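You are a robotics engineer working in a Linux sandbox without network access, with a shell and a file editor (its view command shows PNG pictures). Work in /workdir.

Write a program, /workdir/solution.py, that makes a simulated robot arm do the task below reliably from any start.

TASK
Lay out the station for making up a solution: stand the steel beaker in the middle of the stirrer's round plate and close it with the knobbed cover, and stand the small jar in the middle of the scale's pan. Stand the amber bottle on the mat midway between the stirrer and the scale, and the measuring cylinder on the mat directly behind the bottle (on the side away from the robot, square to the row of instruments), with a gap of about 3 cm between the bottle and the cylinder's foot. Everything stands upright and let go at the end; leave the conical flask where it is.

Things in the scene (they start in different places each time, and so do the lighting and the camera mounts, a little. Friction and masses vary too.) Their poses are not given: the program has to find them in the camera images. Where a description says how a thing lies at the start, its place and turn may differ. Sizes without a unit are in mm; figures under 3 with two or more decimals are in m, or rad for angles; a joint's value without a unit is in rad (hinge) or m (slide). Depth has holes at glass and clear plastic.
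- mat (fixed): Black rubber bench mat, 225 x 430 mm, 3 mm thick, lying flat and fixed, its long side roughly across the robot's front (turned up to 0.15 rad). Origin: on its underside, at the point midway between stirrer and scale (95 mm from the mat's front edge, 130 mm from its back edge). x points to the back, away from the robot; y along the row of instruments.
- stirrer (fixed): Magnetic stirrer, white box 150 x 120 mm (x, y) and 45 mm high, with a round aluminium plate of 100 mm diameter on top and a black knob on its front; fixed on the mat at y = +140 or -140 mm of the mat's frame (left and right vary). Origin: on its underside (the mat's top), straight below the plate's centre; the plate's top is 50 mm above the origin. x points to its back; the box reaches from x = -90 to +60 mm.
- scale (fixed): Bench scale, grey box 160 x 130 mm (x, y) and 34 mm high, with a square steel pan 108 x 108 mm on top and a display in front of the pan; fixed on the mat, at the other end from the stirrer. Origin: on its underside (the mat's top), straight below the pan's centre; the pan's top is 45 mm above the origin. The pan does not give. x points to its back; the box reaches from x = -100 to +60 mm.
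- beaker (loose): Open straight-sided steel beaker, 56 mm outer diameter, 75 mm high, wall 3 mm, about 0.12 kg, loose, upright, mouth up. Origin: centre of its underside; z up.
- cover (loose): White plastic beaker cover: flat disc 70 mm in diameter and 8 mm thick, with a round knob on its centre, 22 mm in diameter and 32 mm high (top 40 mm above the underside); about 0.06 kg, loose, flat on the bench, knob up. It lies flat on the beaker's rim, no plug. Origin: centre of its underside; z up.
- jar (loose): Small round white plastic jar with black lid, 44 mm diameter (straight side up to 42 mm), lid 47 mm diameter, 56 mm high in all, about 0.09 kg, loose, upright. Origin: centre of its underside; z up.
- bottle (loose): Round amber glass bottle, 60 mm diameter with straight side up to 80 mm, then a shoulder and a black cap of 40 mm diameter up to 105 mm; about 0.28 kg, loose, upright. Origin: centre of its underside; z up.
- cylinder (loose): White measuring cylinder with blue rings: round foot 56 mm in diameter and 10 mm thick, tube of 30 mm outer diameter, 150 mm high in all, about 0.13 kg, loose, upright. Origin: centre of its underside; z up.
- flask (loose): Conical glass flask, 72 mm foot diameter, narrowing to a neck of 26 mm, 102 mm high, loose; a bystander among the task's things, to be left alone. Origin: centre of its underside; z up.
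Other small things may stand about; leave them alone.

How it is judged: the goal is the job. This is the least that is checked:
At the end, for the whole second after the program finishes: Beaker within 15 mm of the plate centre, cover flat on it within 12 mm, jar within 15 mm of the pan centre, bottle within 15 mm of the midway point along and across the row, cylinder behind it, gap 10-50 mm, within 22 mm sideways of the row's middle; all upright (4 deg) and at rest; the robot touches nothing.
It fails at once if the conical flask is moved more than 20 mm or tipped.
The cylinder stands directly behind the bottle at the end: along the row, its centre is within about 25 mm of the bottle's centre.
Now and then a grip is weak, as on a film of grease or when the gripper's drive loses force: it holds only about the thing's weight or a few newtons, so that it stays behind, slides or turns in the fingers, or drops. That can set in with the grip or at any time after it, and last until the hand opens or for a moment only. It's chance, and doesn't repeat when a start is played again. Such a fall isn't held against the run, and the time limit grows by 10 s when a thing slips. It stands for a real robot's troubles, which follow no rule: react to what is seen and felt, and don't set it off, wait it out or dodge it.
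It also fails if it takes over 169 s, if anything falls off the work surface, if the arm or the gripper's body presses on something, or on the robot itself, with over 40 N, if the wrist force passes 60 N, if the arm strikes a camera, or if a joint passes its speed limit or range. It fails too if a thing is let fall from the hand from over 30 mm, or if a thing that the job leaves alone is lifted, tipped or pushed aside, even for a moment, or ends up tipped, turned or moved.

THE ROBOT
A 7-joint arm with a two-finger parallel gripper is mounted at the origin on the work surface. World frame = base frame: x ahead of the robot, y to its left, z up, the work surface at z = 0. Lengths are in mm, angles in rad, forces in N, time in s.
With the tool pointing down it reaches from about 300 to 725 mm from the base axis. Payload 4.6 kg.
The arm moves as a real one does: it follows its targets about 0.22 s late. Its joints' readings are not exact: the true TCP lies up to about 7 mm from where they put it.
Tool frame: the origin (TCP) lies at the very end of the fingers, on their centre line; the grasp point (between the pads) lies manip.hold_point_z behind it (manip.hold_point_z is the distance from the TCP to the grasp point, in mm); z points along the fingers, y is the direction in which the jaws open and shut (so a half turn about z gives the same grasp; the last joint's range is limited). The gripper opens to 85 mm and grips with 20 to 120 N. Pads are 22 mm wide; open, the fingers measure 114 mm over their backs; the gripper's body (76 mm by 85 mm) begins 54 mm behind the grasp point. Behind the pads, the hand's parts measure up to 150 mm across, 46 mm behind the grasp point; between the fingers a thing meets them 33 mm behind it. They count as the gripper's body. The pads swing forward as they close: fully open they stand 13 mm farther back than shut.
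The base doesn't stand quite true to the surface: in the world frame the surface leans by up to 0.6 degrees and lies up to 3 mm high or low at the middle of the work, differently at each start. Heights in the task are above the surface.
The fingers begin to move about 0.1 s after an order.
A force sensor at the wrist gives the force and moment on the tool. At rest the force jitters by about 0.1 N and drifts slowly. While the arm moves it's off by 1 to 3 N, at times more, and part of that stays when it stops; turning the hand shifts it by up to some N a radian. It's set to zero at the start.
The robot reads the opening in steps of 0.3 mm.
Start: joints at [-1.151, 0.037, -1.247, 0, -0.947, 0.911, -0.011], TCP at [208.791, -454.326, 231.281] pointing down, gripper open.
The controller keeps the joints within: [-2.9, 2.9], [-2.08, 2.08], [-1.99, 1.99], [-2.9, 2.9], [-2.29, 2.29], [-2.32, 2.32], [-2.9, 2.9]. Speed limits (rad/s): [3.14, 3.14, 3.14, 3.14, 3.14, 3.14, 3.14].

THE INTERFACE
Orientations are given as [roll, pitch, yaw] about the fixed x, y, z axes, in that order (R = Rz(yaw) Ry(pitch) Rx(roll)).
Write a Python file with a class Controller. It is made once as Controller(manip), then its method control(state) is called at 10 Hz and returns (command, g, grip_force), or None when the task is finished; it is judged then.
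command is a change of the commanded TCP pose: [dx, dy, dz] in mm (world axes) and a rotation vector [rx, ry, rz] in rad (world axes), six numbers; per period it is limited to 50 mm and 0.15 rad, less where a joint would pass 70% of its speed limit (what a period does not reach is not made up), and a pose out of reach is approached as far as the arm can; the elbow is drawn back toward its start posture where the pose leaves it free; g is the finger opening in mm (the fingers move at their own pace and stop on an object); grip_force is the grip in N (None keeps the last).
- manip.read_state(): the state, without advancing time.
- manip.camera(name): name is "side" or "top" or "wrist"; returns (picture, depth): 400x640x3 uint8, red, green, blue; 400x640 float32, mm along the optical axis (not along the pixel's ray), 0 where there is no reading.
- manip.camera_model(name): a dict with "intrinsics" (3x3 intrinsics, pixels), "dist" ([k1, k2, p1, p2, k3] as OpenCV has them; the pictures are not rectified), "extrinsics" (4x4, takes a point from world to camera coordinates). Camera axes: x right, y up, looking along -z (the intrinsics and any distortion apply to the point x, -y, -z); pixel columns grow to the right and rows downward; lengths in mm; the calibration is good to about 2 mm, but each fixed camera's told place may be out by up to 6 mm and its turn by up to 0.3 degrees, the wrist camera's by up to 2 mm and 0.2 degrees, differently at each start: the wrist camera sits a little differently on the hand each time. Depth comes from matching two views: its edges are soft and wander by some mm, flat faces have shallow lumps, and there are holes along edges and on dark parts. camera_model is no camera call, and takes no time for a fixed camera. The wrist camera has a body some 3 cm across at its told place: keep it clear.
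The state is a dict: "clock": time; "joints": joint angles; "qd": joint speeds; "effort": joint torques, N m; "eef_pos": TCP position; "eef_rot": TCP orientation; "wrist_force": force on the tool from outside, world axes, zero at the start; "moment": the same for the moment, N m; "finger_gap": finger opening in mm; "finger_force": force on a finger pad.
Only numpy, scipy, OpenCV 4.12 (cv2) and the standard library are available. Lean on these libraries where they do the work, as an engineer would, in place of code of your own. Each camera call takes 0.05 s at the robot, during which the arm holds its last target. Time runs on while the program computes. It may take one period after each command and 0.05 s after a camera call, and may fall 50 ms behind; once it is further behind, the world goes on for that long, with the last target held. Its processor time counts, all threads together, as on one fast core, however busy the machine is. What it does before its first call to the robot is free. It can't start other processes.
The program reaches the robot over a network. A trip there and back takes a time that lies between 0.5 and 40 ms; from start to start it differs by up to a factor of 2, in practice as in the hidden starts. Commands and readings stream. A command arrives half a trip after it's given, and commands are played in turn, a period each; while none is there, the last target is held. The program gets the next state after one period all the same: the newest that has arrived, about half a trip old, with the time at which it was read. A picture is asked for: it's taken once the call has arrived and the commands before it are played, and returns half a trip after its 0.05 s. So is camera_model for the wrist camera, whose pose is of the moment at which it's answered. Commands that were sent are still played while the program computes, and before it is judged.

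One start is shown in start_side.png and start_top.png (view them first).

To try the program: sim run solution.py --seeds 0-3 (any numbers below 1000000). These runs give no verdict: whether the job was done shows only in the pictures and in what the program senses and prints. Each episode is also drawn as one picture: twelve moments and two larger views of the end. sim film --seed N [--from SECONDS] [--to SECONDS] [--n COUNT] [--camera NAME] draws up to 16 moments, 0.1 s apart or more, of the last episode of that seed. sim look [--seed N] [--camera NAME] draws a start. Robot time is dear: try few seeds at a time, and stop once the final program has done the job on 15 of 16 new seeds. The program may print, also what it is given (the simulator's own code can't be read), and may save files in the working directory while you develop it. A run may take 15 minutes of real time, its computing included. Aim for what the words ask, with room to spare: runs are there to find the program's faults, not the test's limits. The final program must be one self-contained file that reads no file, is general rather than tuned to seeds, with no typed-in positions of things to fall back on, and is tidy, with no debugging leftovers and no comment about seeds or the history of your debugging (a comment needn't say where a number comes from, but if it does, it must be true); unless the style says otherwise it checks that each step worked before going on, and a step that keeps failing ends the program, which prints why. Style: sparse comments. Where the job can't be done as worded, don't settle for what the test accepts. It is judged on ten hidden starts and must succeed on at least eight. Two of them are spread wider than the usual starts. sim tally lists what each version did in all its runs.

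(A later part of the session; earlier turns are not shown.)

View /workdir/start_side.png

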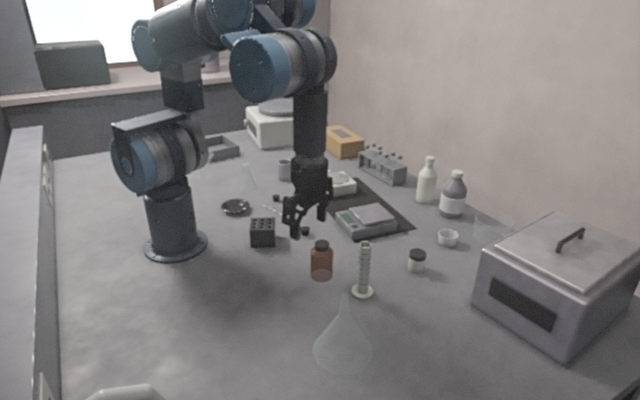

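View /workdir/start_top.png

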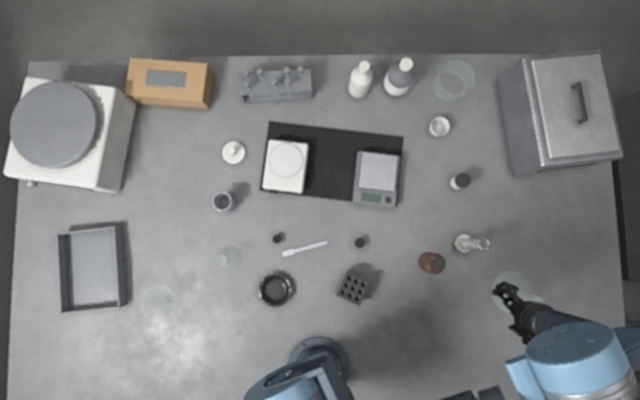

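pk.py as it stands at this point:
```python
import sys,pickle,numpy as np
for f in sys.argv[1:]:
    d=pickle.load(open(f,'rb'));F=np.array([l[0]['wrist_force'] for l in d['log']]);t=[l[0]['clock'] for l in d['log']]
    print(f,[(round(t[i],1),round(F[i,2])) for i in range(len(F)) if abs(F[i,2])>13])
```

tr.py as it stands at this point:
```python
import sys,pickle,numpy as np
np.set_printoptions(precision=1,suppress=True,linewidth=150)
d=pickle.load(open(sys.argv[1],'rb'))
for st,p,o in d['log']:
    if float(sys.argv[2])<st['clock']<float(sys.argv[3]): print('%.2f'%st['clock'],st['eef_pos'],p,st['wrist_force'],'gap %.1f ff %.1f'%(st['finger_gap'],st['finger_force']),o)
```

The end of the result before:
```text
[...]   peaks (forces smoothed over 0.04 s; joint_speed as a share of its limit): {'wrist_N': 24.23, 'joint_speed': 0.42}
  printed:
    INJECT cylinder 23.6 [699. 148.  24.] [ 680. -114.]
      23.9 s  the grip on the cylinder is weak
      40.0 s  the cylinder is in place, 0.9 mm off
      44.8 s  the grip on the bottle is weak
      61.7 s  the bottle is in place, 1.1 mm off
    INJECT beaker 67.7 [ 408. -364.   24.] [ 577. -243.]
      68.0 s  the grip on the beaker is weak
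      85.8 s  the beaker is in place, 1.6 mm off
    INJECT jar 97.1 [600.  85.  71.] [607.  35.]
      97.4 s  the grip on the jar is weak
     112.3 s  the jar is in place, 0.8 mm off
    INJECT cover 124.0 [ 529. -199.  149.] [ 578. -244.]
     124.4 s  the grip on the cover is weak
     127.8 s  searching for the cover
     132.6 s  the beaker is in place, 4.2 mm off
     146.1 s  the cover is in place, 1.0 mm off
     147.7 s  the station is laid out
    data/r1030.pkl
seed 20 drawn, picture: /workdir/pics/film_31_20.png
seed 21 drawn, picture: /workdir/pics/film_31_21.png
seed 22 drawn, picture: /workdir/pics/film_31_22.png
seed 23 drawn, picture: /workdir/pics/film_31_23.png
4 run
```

```bash
cd /workdir; python3 pk.py data/r91119.pkl | tr ')' '\n' | awk -F, '$NF>25' | head -20; python3 tr.py data/r91119.pkl 119 123; python3 tr.py data/r91119.pkl 131 134;  python3 tr.py data/r96462.pkl 114.2 118.3; sim film --seed 20 --from 114.3 --to 119 --n 12 --camera wrist;  sim film --seed 22 --from 119.2 --to 123.6 --n 12 --camera wrist
```

```text
, (24.8, 31
, (67.5, 46
, (67.6, 53
]
119.01 [569.7 102.7 112.4] [582.5 116.8 151.3] [ 1.2 -1.1 -0.6] gap 21.1 ff 27.4 0.0
119.16 [575.  107.9 127.5] [590.9 128.2 155.7] [ 0.8 -0.2 -0.7] gap 21.1 ff 27.4 0.0
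119.31 [580.1 113.5 142.5] [601.7 141.2 155.7] [ 0.7 -0.7 -0. ] gap 21.1 ff 27.4 0.0
119.47 [587.3 122.7 152. ] [613.1 153.7 155.7] [ 1.3 -0.4 -0.3] gap 21.1 ff 27.4 0.0
119.62 [596.3 133.9 155. ] [621.3 163.3 155.7] [ 1.  -1.1  0.7] gap 23.0 ff 0.0 0.0
119.77 [606.8 146.1 155.8] [626.6 169.9 155.7] [ 0.7 -0.8  0.9] gap 23.0 ff 0.0 0.0
119.92 [616.1 156.9 155.9] [629.2 173.2 155.7] [ 1.1 -0.4  0.7] gap 23.0 ff 0.0 0.0
120.07 [622.9 165.2 155.9] [629.2 173.2 155.7] [ 0.9 -0.1  0.2] gap 23.0 ff 0.0 0.0
120.22 [627.1 170.3 155.9] [629.2 173.2 155.7] [ 1.3 -0.4  0.1] gap 23.0 ff 0.0 0.0
120.32 [628.3 171.9 155.9] [629.2 173.2 155.7] [ 1.3 -0.2  0.3] gap 9.6 ff 0.0 0.0
120.42 [628.8 172.6 155.9] [629.2 173.2 155.7] [ 1.4 -0.5  0.3] gap 0.0 ff 0.0 0.0
120.52 [629.1 172.8 155.9] [629.2 173.2 155.7] [ 1.1 -0.4  0.3] gap 0.0 ff 0.0 38.0
120.67 [629.2 173.  155.9] [629.2 173.2 155.7] [ 1.2 -0.4  0.2] gap 0.0 ff 0.0 38.0
120.78 [629.2 173.  155.9] [629.2 173.2 155.7] [ 1.3 -0.7  0.4] gap 13.3 ff 0.0 38.0
120.88 [629.2 173.  155.9] [629.2 173.2 155.7] [ 1.2 -0.6  0.4] gap 28.3 ff 0.0 38.0
120.97 [629.2 173.1 155.9] [629.2 173.2 155.7] [ 1.4 -0.6  0.2] gap 37.9 ff 0.0 38.0
121.08 [629.3 173.1 155.9] [629.2 173.2 158.3] [ 1.3 -0.7  0.2] gap 37.9 ff 0.0 38.0
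121.17 [629.2 173.1 156. ] [629.2 173.2 163.5] [ 1.1 -0.7  0.3] gap 37.9 ff 0.0 38.0
121.28 [629.2 173.1 156.9] [629.2 173.2 171.4] [ 1.3 -0.4  0.2] gap 37.9 ff 0.0 38.0
121.38 [629.3 173.1 159.7] [629.2 173.2 181.9] [ 1.3 -0.9 -0.1] gap 37.9 ff 0.0 38.0
121.47 [629.5 173.1 165. ] [629.2 173.2 189.8] [ 1.3 -0.9 -0.1] gap 37.9 ff 0.0 38.0
121.58 [629.7 173.2 172.6] [629.2 173.2 195. ] [ 1.7 -0.4  0.8] gap 37.9 ff 0.0 38.0
121.67 [629.7 173.2 181. ] [629.2 173.2 197.7] [ 1.7 -0.6 -0. ] gap 37.9 ff 0.0 38.0
121.78 [629.6 173.2 188.1] [629.2 173.2 199.3] [ 1.1 -0.8  0.8] gap 37.9 ff 0.0 60.0
121.88 [629.4 173.1 193.1] [629.2 173.2 202.7] [ 1.5 -0.5  0.4] gap 37.9 ff 0.0 60.0
121.97 [629.  173.  196.4] [629.2 173.2 206. ] [ 1.6 -0.1  0.4] gap 51.3 ff 0.0 60.0
122.08 [628.8 173.  199.2] [629.2 173.2 207.7] [ 1.3 -0.7  0.1] gap 60.1 ff 0.0 60.0
122.17 [629.  173.  202.4] [629.2 173.2 211.7] [ 1.4 -0.5  0.1] gap 60.1 ff 0.0 60.0
122.28 [629.1 173.  205.2] [629.2 173.2 215.7] [ 1.2 -0.2  0.5] gap 60.1 ff 0.0 60.0
122.38 [629.1 173.  208.2] [629.2 173.2 219.7] [ 1.4 -0.1  0.2] gap 60.1 ff 0.0 60.0
122.47 [629.2 173.  211.7] [629.2 173.2 223.7] [ 1.5 -0.5  0.2] gap 60.1 ff 0.0 60.0
122.58 [629.2 173.  215.5] [629.2 173.2 227.7] [ 1.7 -0.6  0.2] gap 60.1 ff 0.0 60.0
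122.67 [629.3 173.  219.5] [629.2 173.2 227.7] [ 1.5 -0.6  0.2] gap 60.1 ff 0.0 60.0
122.78 [629.3 173.  223.4] [629.2 173.2 227.7] [ 1.6 -0.6  0.6] gap 60.1 ff 0.0 60.0
122.88 [629.3 173.  226. ] [629.2 173.2 227.7] [ 1.5 -0.7  0.2] gap 60.1 ff 0.0 60.0
122.97 [629.3 173.  227.1] [629.2 173.2 227.7] [ 1.6 -0.3  0.6] gap 60.1 ff 0.0 60.0
131.04 [445.7 153.3  77.2] [445.7 153.3  51.8] [ 1.6 -0.7  0.7] gap 48.1 ff 0.0 48
131.14 [445.7 153.2  69.6] [445.7 153.3  43.3] [ 1.4 -0.8  0.3] gap 48.1 ff 0.0 48
131.24 [445.8 153.2  61.4] [445.7 153.3  34.7] [ 2.  -0.5  0.6] gap 48.1 ff 0.0 48
131.34 [445.8 153.1  52.9] [445.7 153.3  26.1] [ 1.4 -0.6 -0. ] gap 48.1 ff 0.0 48
131.44 [445.8 153.1  44.4] [445.7 153.3  19.6] [ 1.4 -0.5  0.3] gap 48.1 ff 0.0 48
131.54 [445.8 153.1  35.9] [445.7 153.3  15.3] [ 1.7 -0.3  1.1] gap 48.1 ff 0.0 48
131.64 [445.8 153.1  28.1] [445.7 153.3  13.2] [ 1.  -1.   0.4] gap 48.1 ff 0.0 48
131.74 [445.8 153.1  21.9] [445.7 153.3  13.2] [ 1.9 -0.4  0.8] gap 48.1 ff 0.0 30
131.84 [445.7 153.1  17.5] [445.7 153.3  13.2] [ 1.1 -0.6  0.4] gap 48.1 ff 0.0 26
131.94 [445.7 153.1  15.2] [445.7 153.3  13.2] [ 1.3 -0.6  0.1] gap 34.7 ff 0.0 23
132.04 [445.8 153.1  14.2] [445.7 153.3  13.2] [ 1.3 -0.6  0.4] gap 26.2 ff 0.0 20
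132.14 [445.8 153.1  13.8] [445.7 153.3  13.2] [ 1.4 -0.2  0.7] gap 23.0 ff 0.1 17
132.24 [445.9 153.1  13.8] [445.7 153.3  13.2] [-1.8 -1.8 18.1] gap 21.1 ff 27.2 0.0
132.34 [445.9 153.1  13.8] [445.7 153.3  13.2] [-3.  -2.3 18.1] gap 21.1 ff 27.2 0.0
132.44 [446.  153.2  13.6] [445.7 153.3  13.2] [ 1.4 -0.8  0.6] gap 21.6 ff 10.5 0.0
132.54 [445.9 153.1  13.5] [445.7 153.3  15.6] [ 1.5 -0.6  0.6] gap 21.9 ff 1.7 0.0
132.70 [445.9 153.1  13.5] [445.7 153.3  15.6] [ 1.4 -0.4  0.4] gap 21.9 ff 1.6 0.0
132.85 [445.6 153.   13.8] [445.7 153.3  15.6] [ 1.1 -0.5  0.3] gap 21.9 ff 1.4 0.0
132.95 [445.6 153.   14.6] [445.7 153.3  15.6] [ 1.5 -0.8  0.2] gap 21.9 ff 1.4 0.0
133.05 [445.7 153.1  15.2] [445.7 153.3  15.6] [ 1.5 -0.5  0.2] gap 21.9 ff 1.4 0.0
133.15 [445.7 153.1  15.5] [445.7 153.3  15.6] [ 1.6 -0.5  0.2] gap 21.9 ff 1.4 0.0
133.25 [445.7 153.1  15.7] [445.8 153.4  15.6] [ 1.6 -0.5  0. ] gap 21.9 ff 1.5 0.0
133.45 [445.7 153.1  15.8] [446.  153.6  15.6] [ 1.5 -0.3  0.2] gap 21.9 ff 1.6 0.0
133.55 [445.8 153.1  15.9] [446.2 153.7  15.7] [ 1.5 -0.6  0.3] gap 21.9 ff 1.6 0.0
133.65 [445.9 153.1  16. ] [446.4 153.8  15.7] [ 1.5 -0.5  0.2] gap 21.9 ff 1.6 0.0
133.75 [446.  153.2  16.2] [446.4 153.8  14.9] [ 1.3 -0.6  0.1] gap 21.9 ff 1.6 0.0
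133.85 [446.1 153.2  16.1] [446.4 153.8  14.1] [ 1.5 -0.4  0.5] gap 21.9 ff 1.7 0.0
133.95 [446.3 153.3  15.8] [446.4 153.8  13.3] [ 1.3 -0.3  0.4] gap 21.9 ff 1.7 0.0
114.35 [445.8 -15.5  61.4] [462.1  10.6  80.3] [-2.9 -2.8 -0.8] gap 21.1 ff 27.4 0.0
114.50 [450.6  -7.9  73.5] [469.7  21.9  85.4] [-2.6 -3.7 -0.2] gap 21.1 ff 27.4 0.0
114.65 [457.2   3.1  78.7] [473.9  28.1 100.3] [-2.  -3.3 -0.5] gap 21.1 ff 27.4 0.0
114.81 [465.4  15.2  83.3] [478.2  34.  115.2] [-2.3 -3.5 -1.1] gap 23.0 ff 0.0 0.0
114.96 [471.   23.5  93.5] [482.8  39.6 130.1] [-2.4 -3.9  0.2] gap 23.0 ff 0.0 0.0
115.11 [476.4  30.1 107.4] [487.8  44.8 145.1] [-1.9 -3.2  0.1] gap 23.0 ff 0.0 0.0
115.26 [480.8  36.  122. ] [493.4  49.8 159.6] [-2.7 -3.5  0. ] gap 23.0 ff 0.0 0.0
115.41 [485.4  41.4 136.7] [506.7  59.8 159.7] [-1.6 -3.9 -1.1] gap 23.0 ff 0.0 0.0
115.57 [490.4  46.9 151.6] [506.7  59.8 159.7] [-2.7 -3.4 -0.2] gap 1.3 ff 0.0 38.0
115.72 [500.2  54.3 157.7] [506.7  59.8 159.7] [-2.3 -3.4  0.6] gap 0.0 ff 0.0 38.0
115.82 [503.8  57.4 158.8] [506.7  59.8 159.7] [-2.8 -3.4  0. ] gap 13.3 ff 0.0 38.0
115.92 [505.3  58.7 159.3] [506.7  59.8 159.7] [-2.6 -3.7 -0. ] gap 28.3 ff 0.0 38.0
116.02 [506.1  59.2 159.6] [506.7  59.8 159.7] [-2.9 -3.3 -0. ] gap 37.9 ff 0.0 38.0
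116.12 [506.4  59.4 159.8] [506.7  59.8 162.3] [-2.8 -3.4 -0.2] gap 37.9 ff 0.0 38.0
116.22 [506.6  59.5 159.9] [506.7  59.8 167.5] [-2.8 -3.6 -0.3] gap 37.9 ff 0.0 38.0
116.32 [506.8  59.6 160.9] [506.7  59.8 175.4] [-2.6 -3.3 -0.4] gap 37.9 ff 0.0 38.0
116.42 [507.2  59.6 163.7] [506.7  59.8 185.9] [-2.6 -3.5 -0.8] gap 37.9 ff 0.0 38.0
116.52 [506.9  59.6 168.6] [506.7  59.8 193.8] [-3.5 -3.3 -0.4] gap 37.9 ff 0.0 38.0
116.62 [506.9  59.6 176.2] [506.7  59.8 199. ] [-2.9 -3.4 -0.9] gap 37.9 ff 0.0 38.0
116.72 [507.   59.6 184.7] [506.7  59.8 201.7] [-2.7 -3.7  0. ] gap 37.9 ff 0.0 38.0
116.82 [507.   59.6 191.9] [506.7  59.8 203.3] [-2.9 -3.8  0.3] gap 37.9 ff 0.0 60.0
116.92 [507.   59.6 197.1] [506.7  59.8 206.7] [-2.4 -3.7  0.2] gap 37.9 ff 0.0 60.0
117.02 [506.9  59.6 200.6] [506.7  59.8 210. ] [-2.6 -3.5 -0.5] gap 51.3 ff 0.0 60.0
117.12 [506.8  59.6 203.6] [506.7  59.8 211.7] [-2.7 -3.5 -0.4] gap 60.1 ff 0.0 60.0
117.22 [506.8  59.6 206.9] [506.7  59.8 215.7] [-2.4 -3.  -0.1] gap 60.1 ff 0.0 60.0
117.32 [506.8  59.6 209.7] [506.7  59.8 219.7] [-2.7 -3.1 -0.2] gap 60.1 ff 0.0 60.0
117.42 [506.8  59.6 212.5] [506.7  59.8 223.7] [-2.2 -3.2 -0.2] gap 60.1 ff 0.0 60.0
117.52 [506.7  59.6 215.9] [506.7  59.8 227.7] [-2.4 -3.1 -0.1] gap 60.1 ff 0.0 60.0
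117.62 [506.8  59.6 219.7] [506.7  59.8 231.7] [-2.3 -3.2 -0.1] gap 60.1 ff 0.0 60.0
117.72 [506.8  59.6 223.6] [506.7  59.8 231.7] [-2.4 -3.5 -0.7] gap 60.1 ff 0.0 60.0
117.82 [506.8  59.6 227.4] [506.7  59.8 231.7] [-2.5 -3.6 -0.1] gap 60.1 ff 0.0 60.0
117.92 [506.8  59.6 230. ] [506.7  59.8 231.7] [-3.  -3.3 -0.1] gap 60.1 ff 0.0 60.0
118.02 [506.8  59.6 231.1] [506.7  59.8 231.7] [-2.3 -3.3 -0. ] gap 60.1 ff 0.0 60.0
118.12 [506.7  59.6 231.5] [506.7  59.8 231.7] [-2.7 -3.  -0.2] gap 60.1 ff 0.0 60.0
118.22 [506.7  59.6 231.7] [506.7  59.8 236.6] [-2.4 -3.3 -0.5] gap 60.1 ff 0.0 85.0
picture: /workdir/pics/part_1_20.png
picture: /workdir/pics/part_2_22.png
```

View /workdir/pics/part_1_20.png

```bash
cd /workdir; python3 tr.py data/r91119.pkl 66.3 69;python3 tr.py data/r91119.pkl 23.8 25.4; python3 tr.py data/r96462.pkl 86 90.2
```

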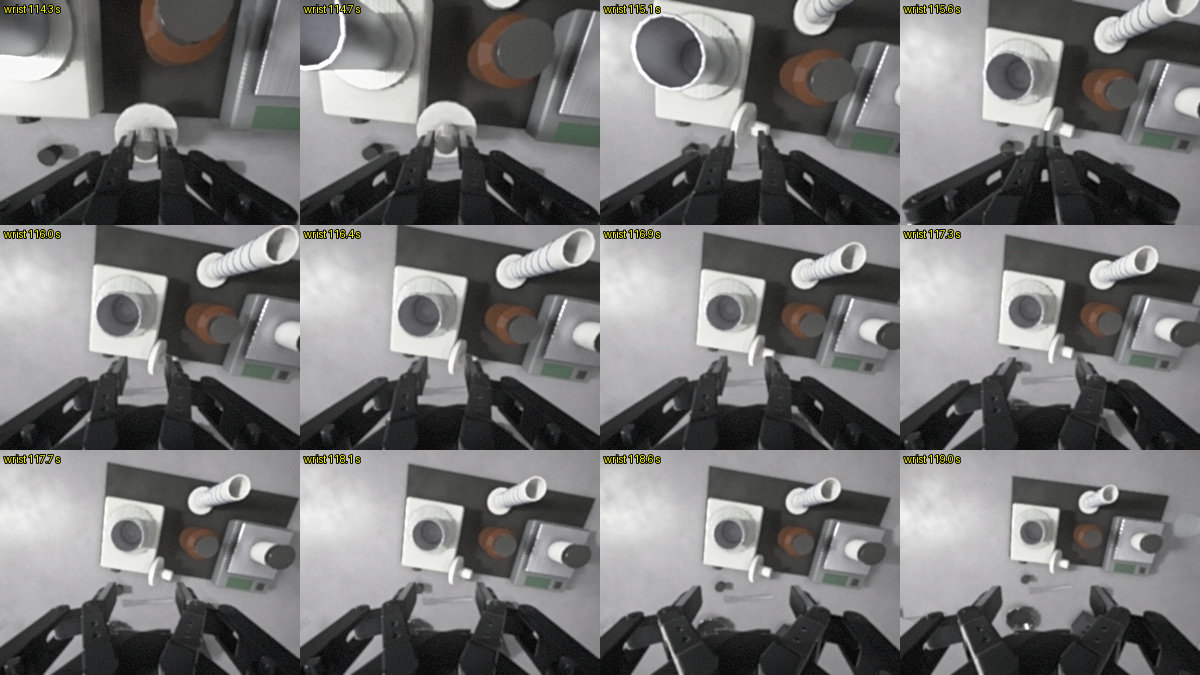

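```text
66.37 [499.3  17.1  52.3] [520.6  53.9  53.3] [ 1.4 -0.6 -0.9] gap 54.5 ff 29.8 0.0
66.52 [507.3  31.3  53.3] [525.5  62.1  65.8] [ 0.9  0.  -1.4] gap 54.5 ff 29.8 0.0
66.67 [515.7  45.2  53.8] [529.2  68.5  80.7] [ 1.3 -0.8 -0.9] gap 54.5 ff 29.8 0.0
66.83 [522.5  56.4  61.3] [520.6  53.9  80.7] [ 1.1 -0.4 -0.1] gap 56.9 ff 0.1 0.0
66.97 [527.4  63.7  73.2] [520.6  53.9  75.8] [1.2 1.  1.1] gap 56.9 ff 0.1 0.0
67.08 [526.3  61.9  77.7] [520.6  53.9  75.8] [2.  0.3 0.7] gap 56.9 ff 0.0 0.0
67.22 [522.2  56.4  77.7] [520.6  53.9  75.8] [ 1.4 -0.7  0.4] gap 56.9 ff 0.0 0.0
67.33 [521.3  54.8  76.7] [520.6  53.9  75.8] [ 1.5 -0.5 -0.1] gap 56.9 ff 0.0 0.0
67.42 [521.2  54.1  76.5] [520.6  53.9  75.8] [ 4.7 -5.3 18.7] gap 43.8 ff 9.8 0.0
67.53 [522.9  52.1  78.6] [520.6  53.9  75.8] [  3.4 -19.1  46.4] gap 29.1 ff 23.2 0.0
67.62 [523.9  50.7  79.8] [520.6  53.9  75.8] [  2.4 -22.7  53.1] gap 13.9 ff 25.4 0.0
67.72 [523.2  51.1  79. ] [520.6  53.9  75.8] [ 2.6 -0.8  0.7] gap 0.5 ff 0.0 0.0
67.83 [521.   52.8  76.8] [520.6  53.9  75.8] [ 1.5 -0.4  0.2] gap 0.0 ff 0.0 0.0
67.92 [520.9  53.1  76.6] [520.6  53.9  75.8] [ 2.  -1.6  4.5] gap 0.0 ff 2.2 72.0
68.08 [520.9  53.3  76.5] [520.6  53.9  75.8] [ 2.2 -2.   6.5] gap 0.0 ff 3.1 72.0
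68.17 [521.1  53.5  76.5] [520.6  53.9  75.8] [ 3.6  0.6 12.8] gap 13.3 ff 6.2 72.0
68.28 [521.   53.5  76.4] [520.6  53.9  75.8] [ 1.3 -0.5  0.7] gap 28.3 ff 0.6 72.0
68.38 [520.7  53.5  76.1] [520.6  53.9  75.8] [ 1.3 -0.6  0.3] gap 43.3 ff 0.0 72.0
68.47 [520.7  53.5  76. ] [520.6  53.9  75.8] [ 1.5 -0.6  0.2] gap 57.9 ff 0.0 72.0
68.58 [520.7  53.6  76. ] [520.6  53.9  75.8] [ 1.5 -0.2  0.3] gap 71.3 ff 0.0 72.0
68.67 [520.7  53.6  76. ] [520.6  53.9  75.8] [ 1.5 -0.6  0.4] gap 72.1 ff 0.0 72.0
68.78 [520.7  53.6  76. ] [520.6  53.9  78.6] [ 1.4 -0.4  0.3] gap 72.1 ff 0.0 72.0
68.88 [520.7  53.6  76. ] [520.6  53.9  84.1] [ 1.6 -0.5  0. ] gap 72.1 ff 0.0 72.0
68.97 [520.2  53.6  76.2] [520.6  53.9  92.3] [ 1.4 -0.5  0.2] gap 72.1 ff 0.0 72.0
23.81 [ 361.8 -270.3  125.7] [ 362.2 -270.1  122.8] [ 0.2 -0.5 -1.4] gap 29.6 ff 29.2 0.0
23.91 [ 361.7 -270.1  125. ] [ 362.2 -270.1  122. ] [ 0.2 -0.6 -1.5] gap 29.6 ff 29.2 0.0
24.01 [ 361.8 -270.1  124.3] [ 362.2 -270.1  121.2] [ 0.2 -0.7 -1.1] gap 29.6 ff 29.2 0.0
24.11 [ 362.  -270.2  123.4] [ 362.2 -270.1  120.4] [ 0.2 -0.7 -1.2] gap 29.6 ff 29.2 0.0
24.21 [ 362.1 -270.3  122.6] [ 362.2 -270.1  119.6] [ 0.5 -0.2  0.4] gap 31.0 ff 0.1 0.0
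24.31 [ 362.2 -270.3  121.7] [ 362.2 -270.1  118.8] [0.7 0.  0.4] gap 31.0 ff 0.2 0.0
24.41 [ 362.2 -270.3  120.9] [ 362.2 -270.1  118. ] [ 0.4 -0.2  0.5] gap 31.0 ff 0.2 0.0
24.51 [ 362.2 -270.3  120. ] [ 362.2 -270.1  117.2] [0.4 0.1 0.6] gap 31.0 ff 0.2 0.0
24.61 [ 362.2 -270.3  119.2] [ 362.2 -270.1  116.4] [0.3 0.1 0.4] gap 31.0 ff 0.2 0.0
24.71 [ 362.6 -270.5  119.2] [ 362.6 -270.5  119.7] [-1.2  3.  21.6] gap 29.6 ff 26.1 0.0
24.81 [ 362.8 -270.7  119.1] [ 362.6 -270.5  119.7] [-2.7  4.5 31.3] gap 29.6 ff 27.0 46.0
24.91 [ 362.9 -270.7  119.2] [ 362.6 -270.5  119.7] [-2.2  3.2 22. ] gap 29.6 ff 26.2 46.0
25.01 [ 362.7 -270.6  118.7] [ 362.6 -270.5  119.7] [ 0.4 -0.6  0.3] gap 43.0 ff 0.0 46.0
25.11 [ 362.5 -270.5  118.8] [ 362.6 -270.5  119.7] [ 0.  -0.5  0.2] gap 45.9 ff 0.0 46.0
25.21 [ 362.7 -270.6  119.3] [ 362.6 -270.5  122.4] [ 0.  -0.1  0. ] gap 45.9 ff 0.0 46.0
25.31 [ 362.8 -270.7  119.6] [ 362.6 -270.5  127.9] [ 0.3 -0.7  0.2] gap 45.9 ff 0.0 46.0
86.08 [439.9 -58.7  46. ] [454.7 -82.9  71.3] [-2.3 -1.2 -0.7] gap 46.2 ff 28.8 0.0
86.23 [446.3 -69.7  53.6] [464.8 -94.5  74. ] [-2.3 -1.3 -0.8] gap 46.2 ff 28.8 0.0
86.39 [452.3 -78.8  64.9] [ 473.4 -103.4   82.8] [-2.1 -1.  -0.1] gap 48.1 ff 0.0 0.0
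86.54 [460.2 -88.4  71.6] [ 484.3 -114.3   85.4] [-1.7 -1.5 -0.4] gap 48.1 ff 0.0 0.0
86.69 [468.7 -98.1  78.5] [ 496.3 -126.3   85.6] [-2.1 -1.3 -0.2] gap 48.1 ff 0.0 0.0
86.84 [ 478.7 -108.3   83.3] [ 508.2 -138.2   85.8] [-3.  -1.1  0.1] gap 48.1 ff 0.0 0.0
86.99 [ 489.9 -119.6   85.2] [ 520.2 -150.2   86. ] [-2.  -1.6 -0.7] gap 48.1 ff 0.0 0.0
87.15 [ 502.1 -131.9   85.9] [ 520.2 -150.2   86. ] [-2.2 -1.4 -0.1] gap 25.9 ff 0.0 63.0
87.30 [ 513.4 -143.2   86.2] [ 520.2 -150.2   86. ] [-1.2 -2.3  0.2] gap 3.5 ff 0.0 63.0
87.40 [ 517.3 -147.4   86.2] [ 520.2 -150.2   86. ] [-1.9 -2.3 -0.4] gap 16.8 ff 0.0 63.0
87.50 [ 518.9 -149.1   86.2] [ 520.2 -150.2   86. ] [-2.3 -1.8 -0. ] gap 31.8 ff 0.0 63.0
87.60 [ 519.7 -149.8   86.3] [ 520.2 -150.2   86. ] [-2.3 -1.9 -0. ] gap 46.7 ff 0.0 63.0
87.70 [ 520.  -150.1   86.3] [ 520.2 -150.2   86. ] [-2.4 -1.8  0.1] gap 61.4 ff 0.0 63.0
87.80 [ 520.2 -150.3   86.4] [ 520.2 -150.2   86. ] [-2.5 -1.6 -0.2] gap 63.0 ff 0.0 63.0
87.90 [ 520.5 -150.4   86.5] [ 520.2 -150.2   88.7] [-2.4 -1.7 -0.1] gap 63.0 ff 0.0 63.0
88.00 [ 520.6 -150.5   86.6] [ 520.2 -150.2   94.1] [-2.2 -1.8 -0.1] gap 63.0 ff 0.0 63.0
88.10 [ 520.1 -150.3   87. ] [ 520.2 -150.2  102.2] [-2.1 -1.7 -0.7] gap 63.0 ff 0.0 63.0
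88.20 [ 520.  -150.3   89.6] [ 520.2 -150.2  113. ] [-2.  -1.4 -0.5] gap 63.0 ff 0.0 63.0
88.30 [ 520.6 -150.5   95.2] [ 520.2 -150.2  123.8] [-2.3 -1.9 -1.5] gap 63.0 ff 0.0 63.0
88.40 [ 520.4 -150.4  103.2] [ 520.2 -150.2  131.9] [-2.6 -1.3 -0.3] gap 63.0 ff 0.0 63.0
88.50 [ 520.5 -150.5  112.9] [ 520.2 -150.2  137.3] [-2.1 -1.5 -0.7] gap 63.0 ff 0.0 63.0
88.60 [ 520.6 -150.5  122.2] [ 520.2 -150.2  140. ] [-2.3 -1.7 -0.6] gap 63.0 ff 0.0 63.0
88.70 [ 520.6 -150.5  129.9] [ 520.2 -150.2  141.7] [-2.  -1.7 -0.2] gap 63.0 ff 0.0 73.0
88.80 [ 520.5 -150.4  135.3] [ 520.2 -150.2  145. ] [-2.6 -1.9  0.1] gap 63.0 ff 0.0 73.0
88.90 [ 520.4 -150.4  138.8] [ 520.2 -150.2  148.4] [-2.5 -1.7 -0.4] gap 72.9 ff 0.0 73.0
89.00 [ 520.3 -150.4  141.7] [ 520.2 -150.2  150. ] [-2.4 -1.4 -0. ] gap 72.9 ff 0.0 73.0
89.10 [ 520.3 -150.4  144.9] [ 520.2 -150.2  154. ] [-2.  -1.8 -0.4] gap 72.9 ff 0.0 73.0
89.20 [ 520.3 -150.4  147.7] [ 520.2 -150.2  158. ] [-2.2 -1.4 -0.3] gap 72.9 ff 0.0 73.0
89.30 [ 520.2 -150.4  150.6] [ 520.2 -150.2  162. ] [-1.9 -1.6 -0.2] gap 72.9 ff 0.0 73.0
89.40 [ 520.3 -150.4  154.1] [ 520.2 -150.2  166. ] [-2.5 -1.7 -0.3] gap 72.9 ff 0.0 73.0
89.50 [ 520.3 -150.4  158. ] [ 520.2 -150.2  170. ] [-2.4 -1.7 -0.5] gap 72.9 ff 0.0 73.0
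89.60 [ 520.3 -150.4  161.9] [ 520.2 -150.2  170. ] [-2.6 -1.7 -0.4] gap 72.9 ff 0.0 73.0
89.70 [ 520.3 -150.4  165.8] [ 520.2 -150.2  170. ] [-2.2 -1.8 -0.1] gap 72.9 ff 0.0 73.0
89.80 [ 520.4 -150.4  168.4] [ 520.2 -150.2  170. ] [-2.3 -1.7 -0.4] gap 72.9 ff 0.0 73.0
89.90 [ 520.3 -150.4  169.5] [ 520.2 -150.2  170. ] [-2.3 -1.9 -0.5] gap 72.9 ff 0.0 73.0
90.00 [ 520.1 -150.3  169.9] [ 520.2 -150.2  170. ] [-2.1 -1.7 -0.5] gap 72.9 ff 0.0 73.0
90.10 [ 519.9 -150.3  170. ] [ 520.2 -150.2  175. ] [-2.2 -1.6 -0.2] gap 72.9 ff 0.0 85.0
```

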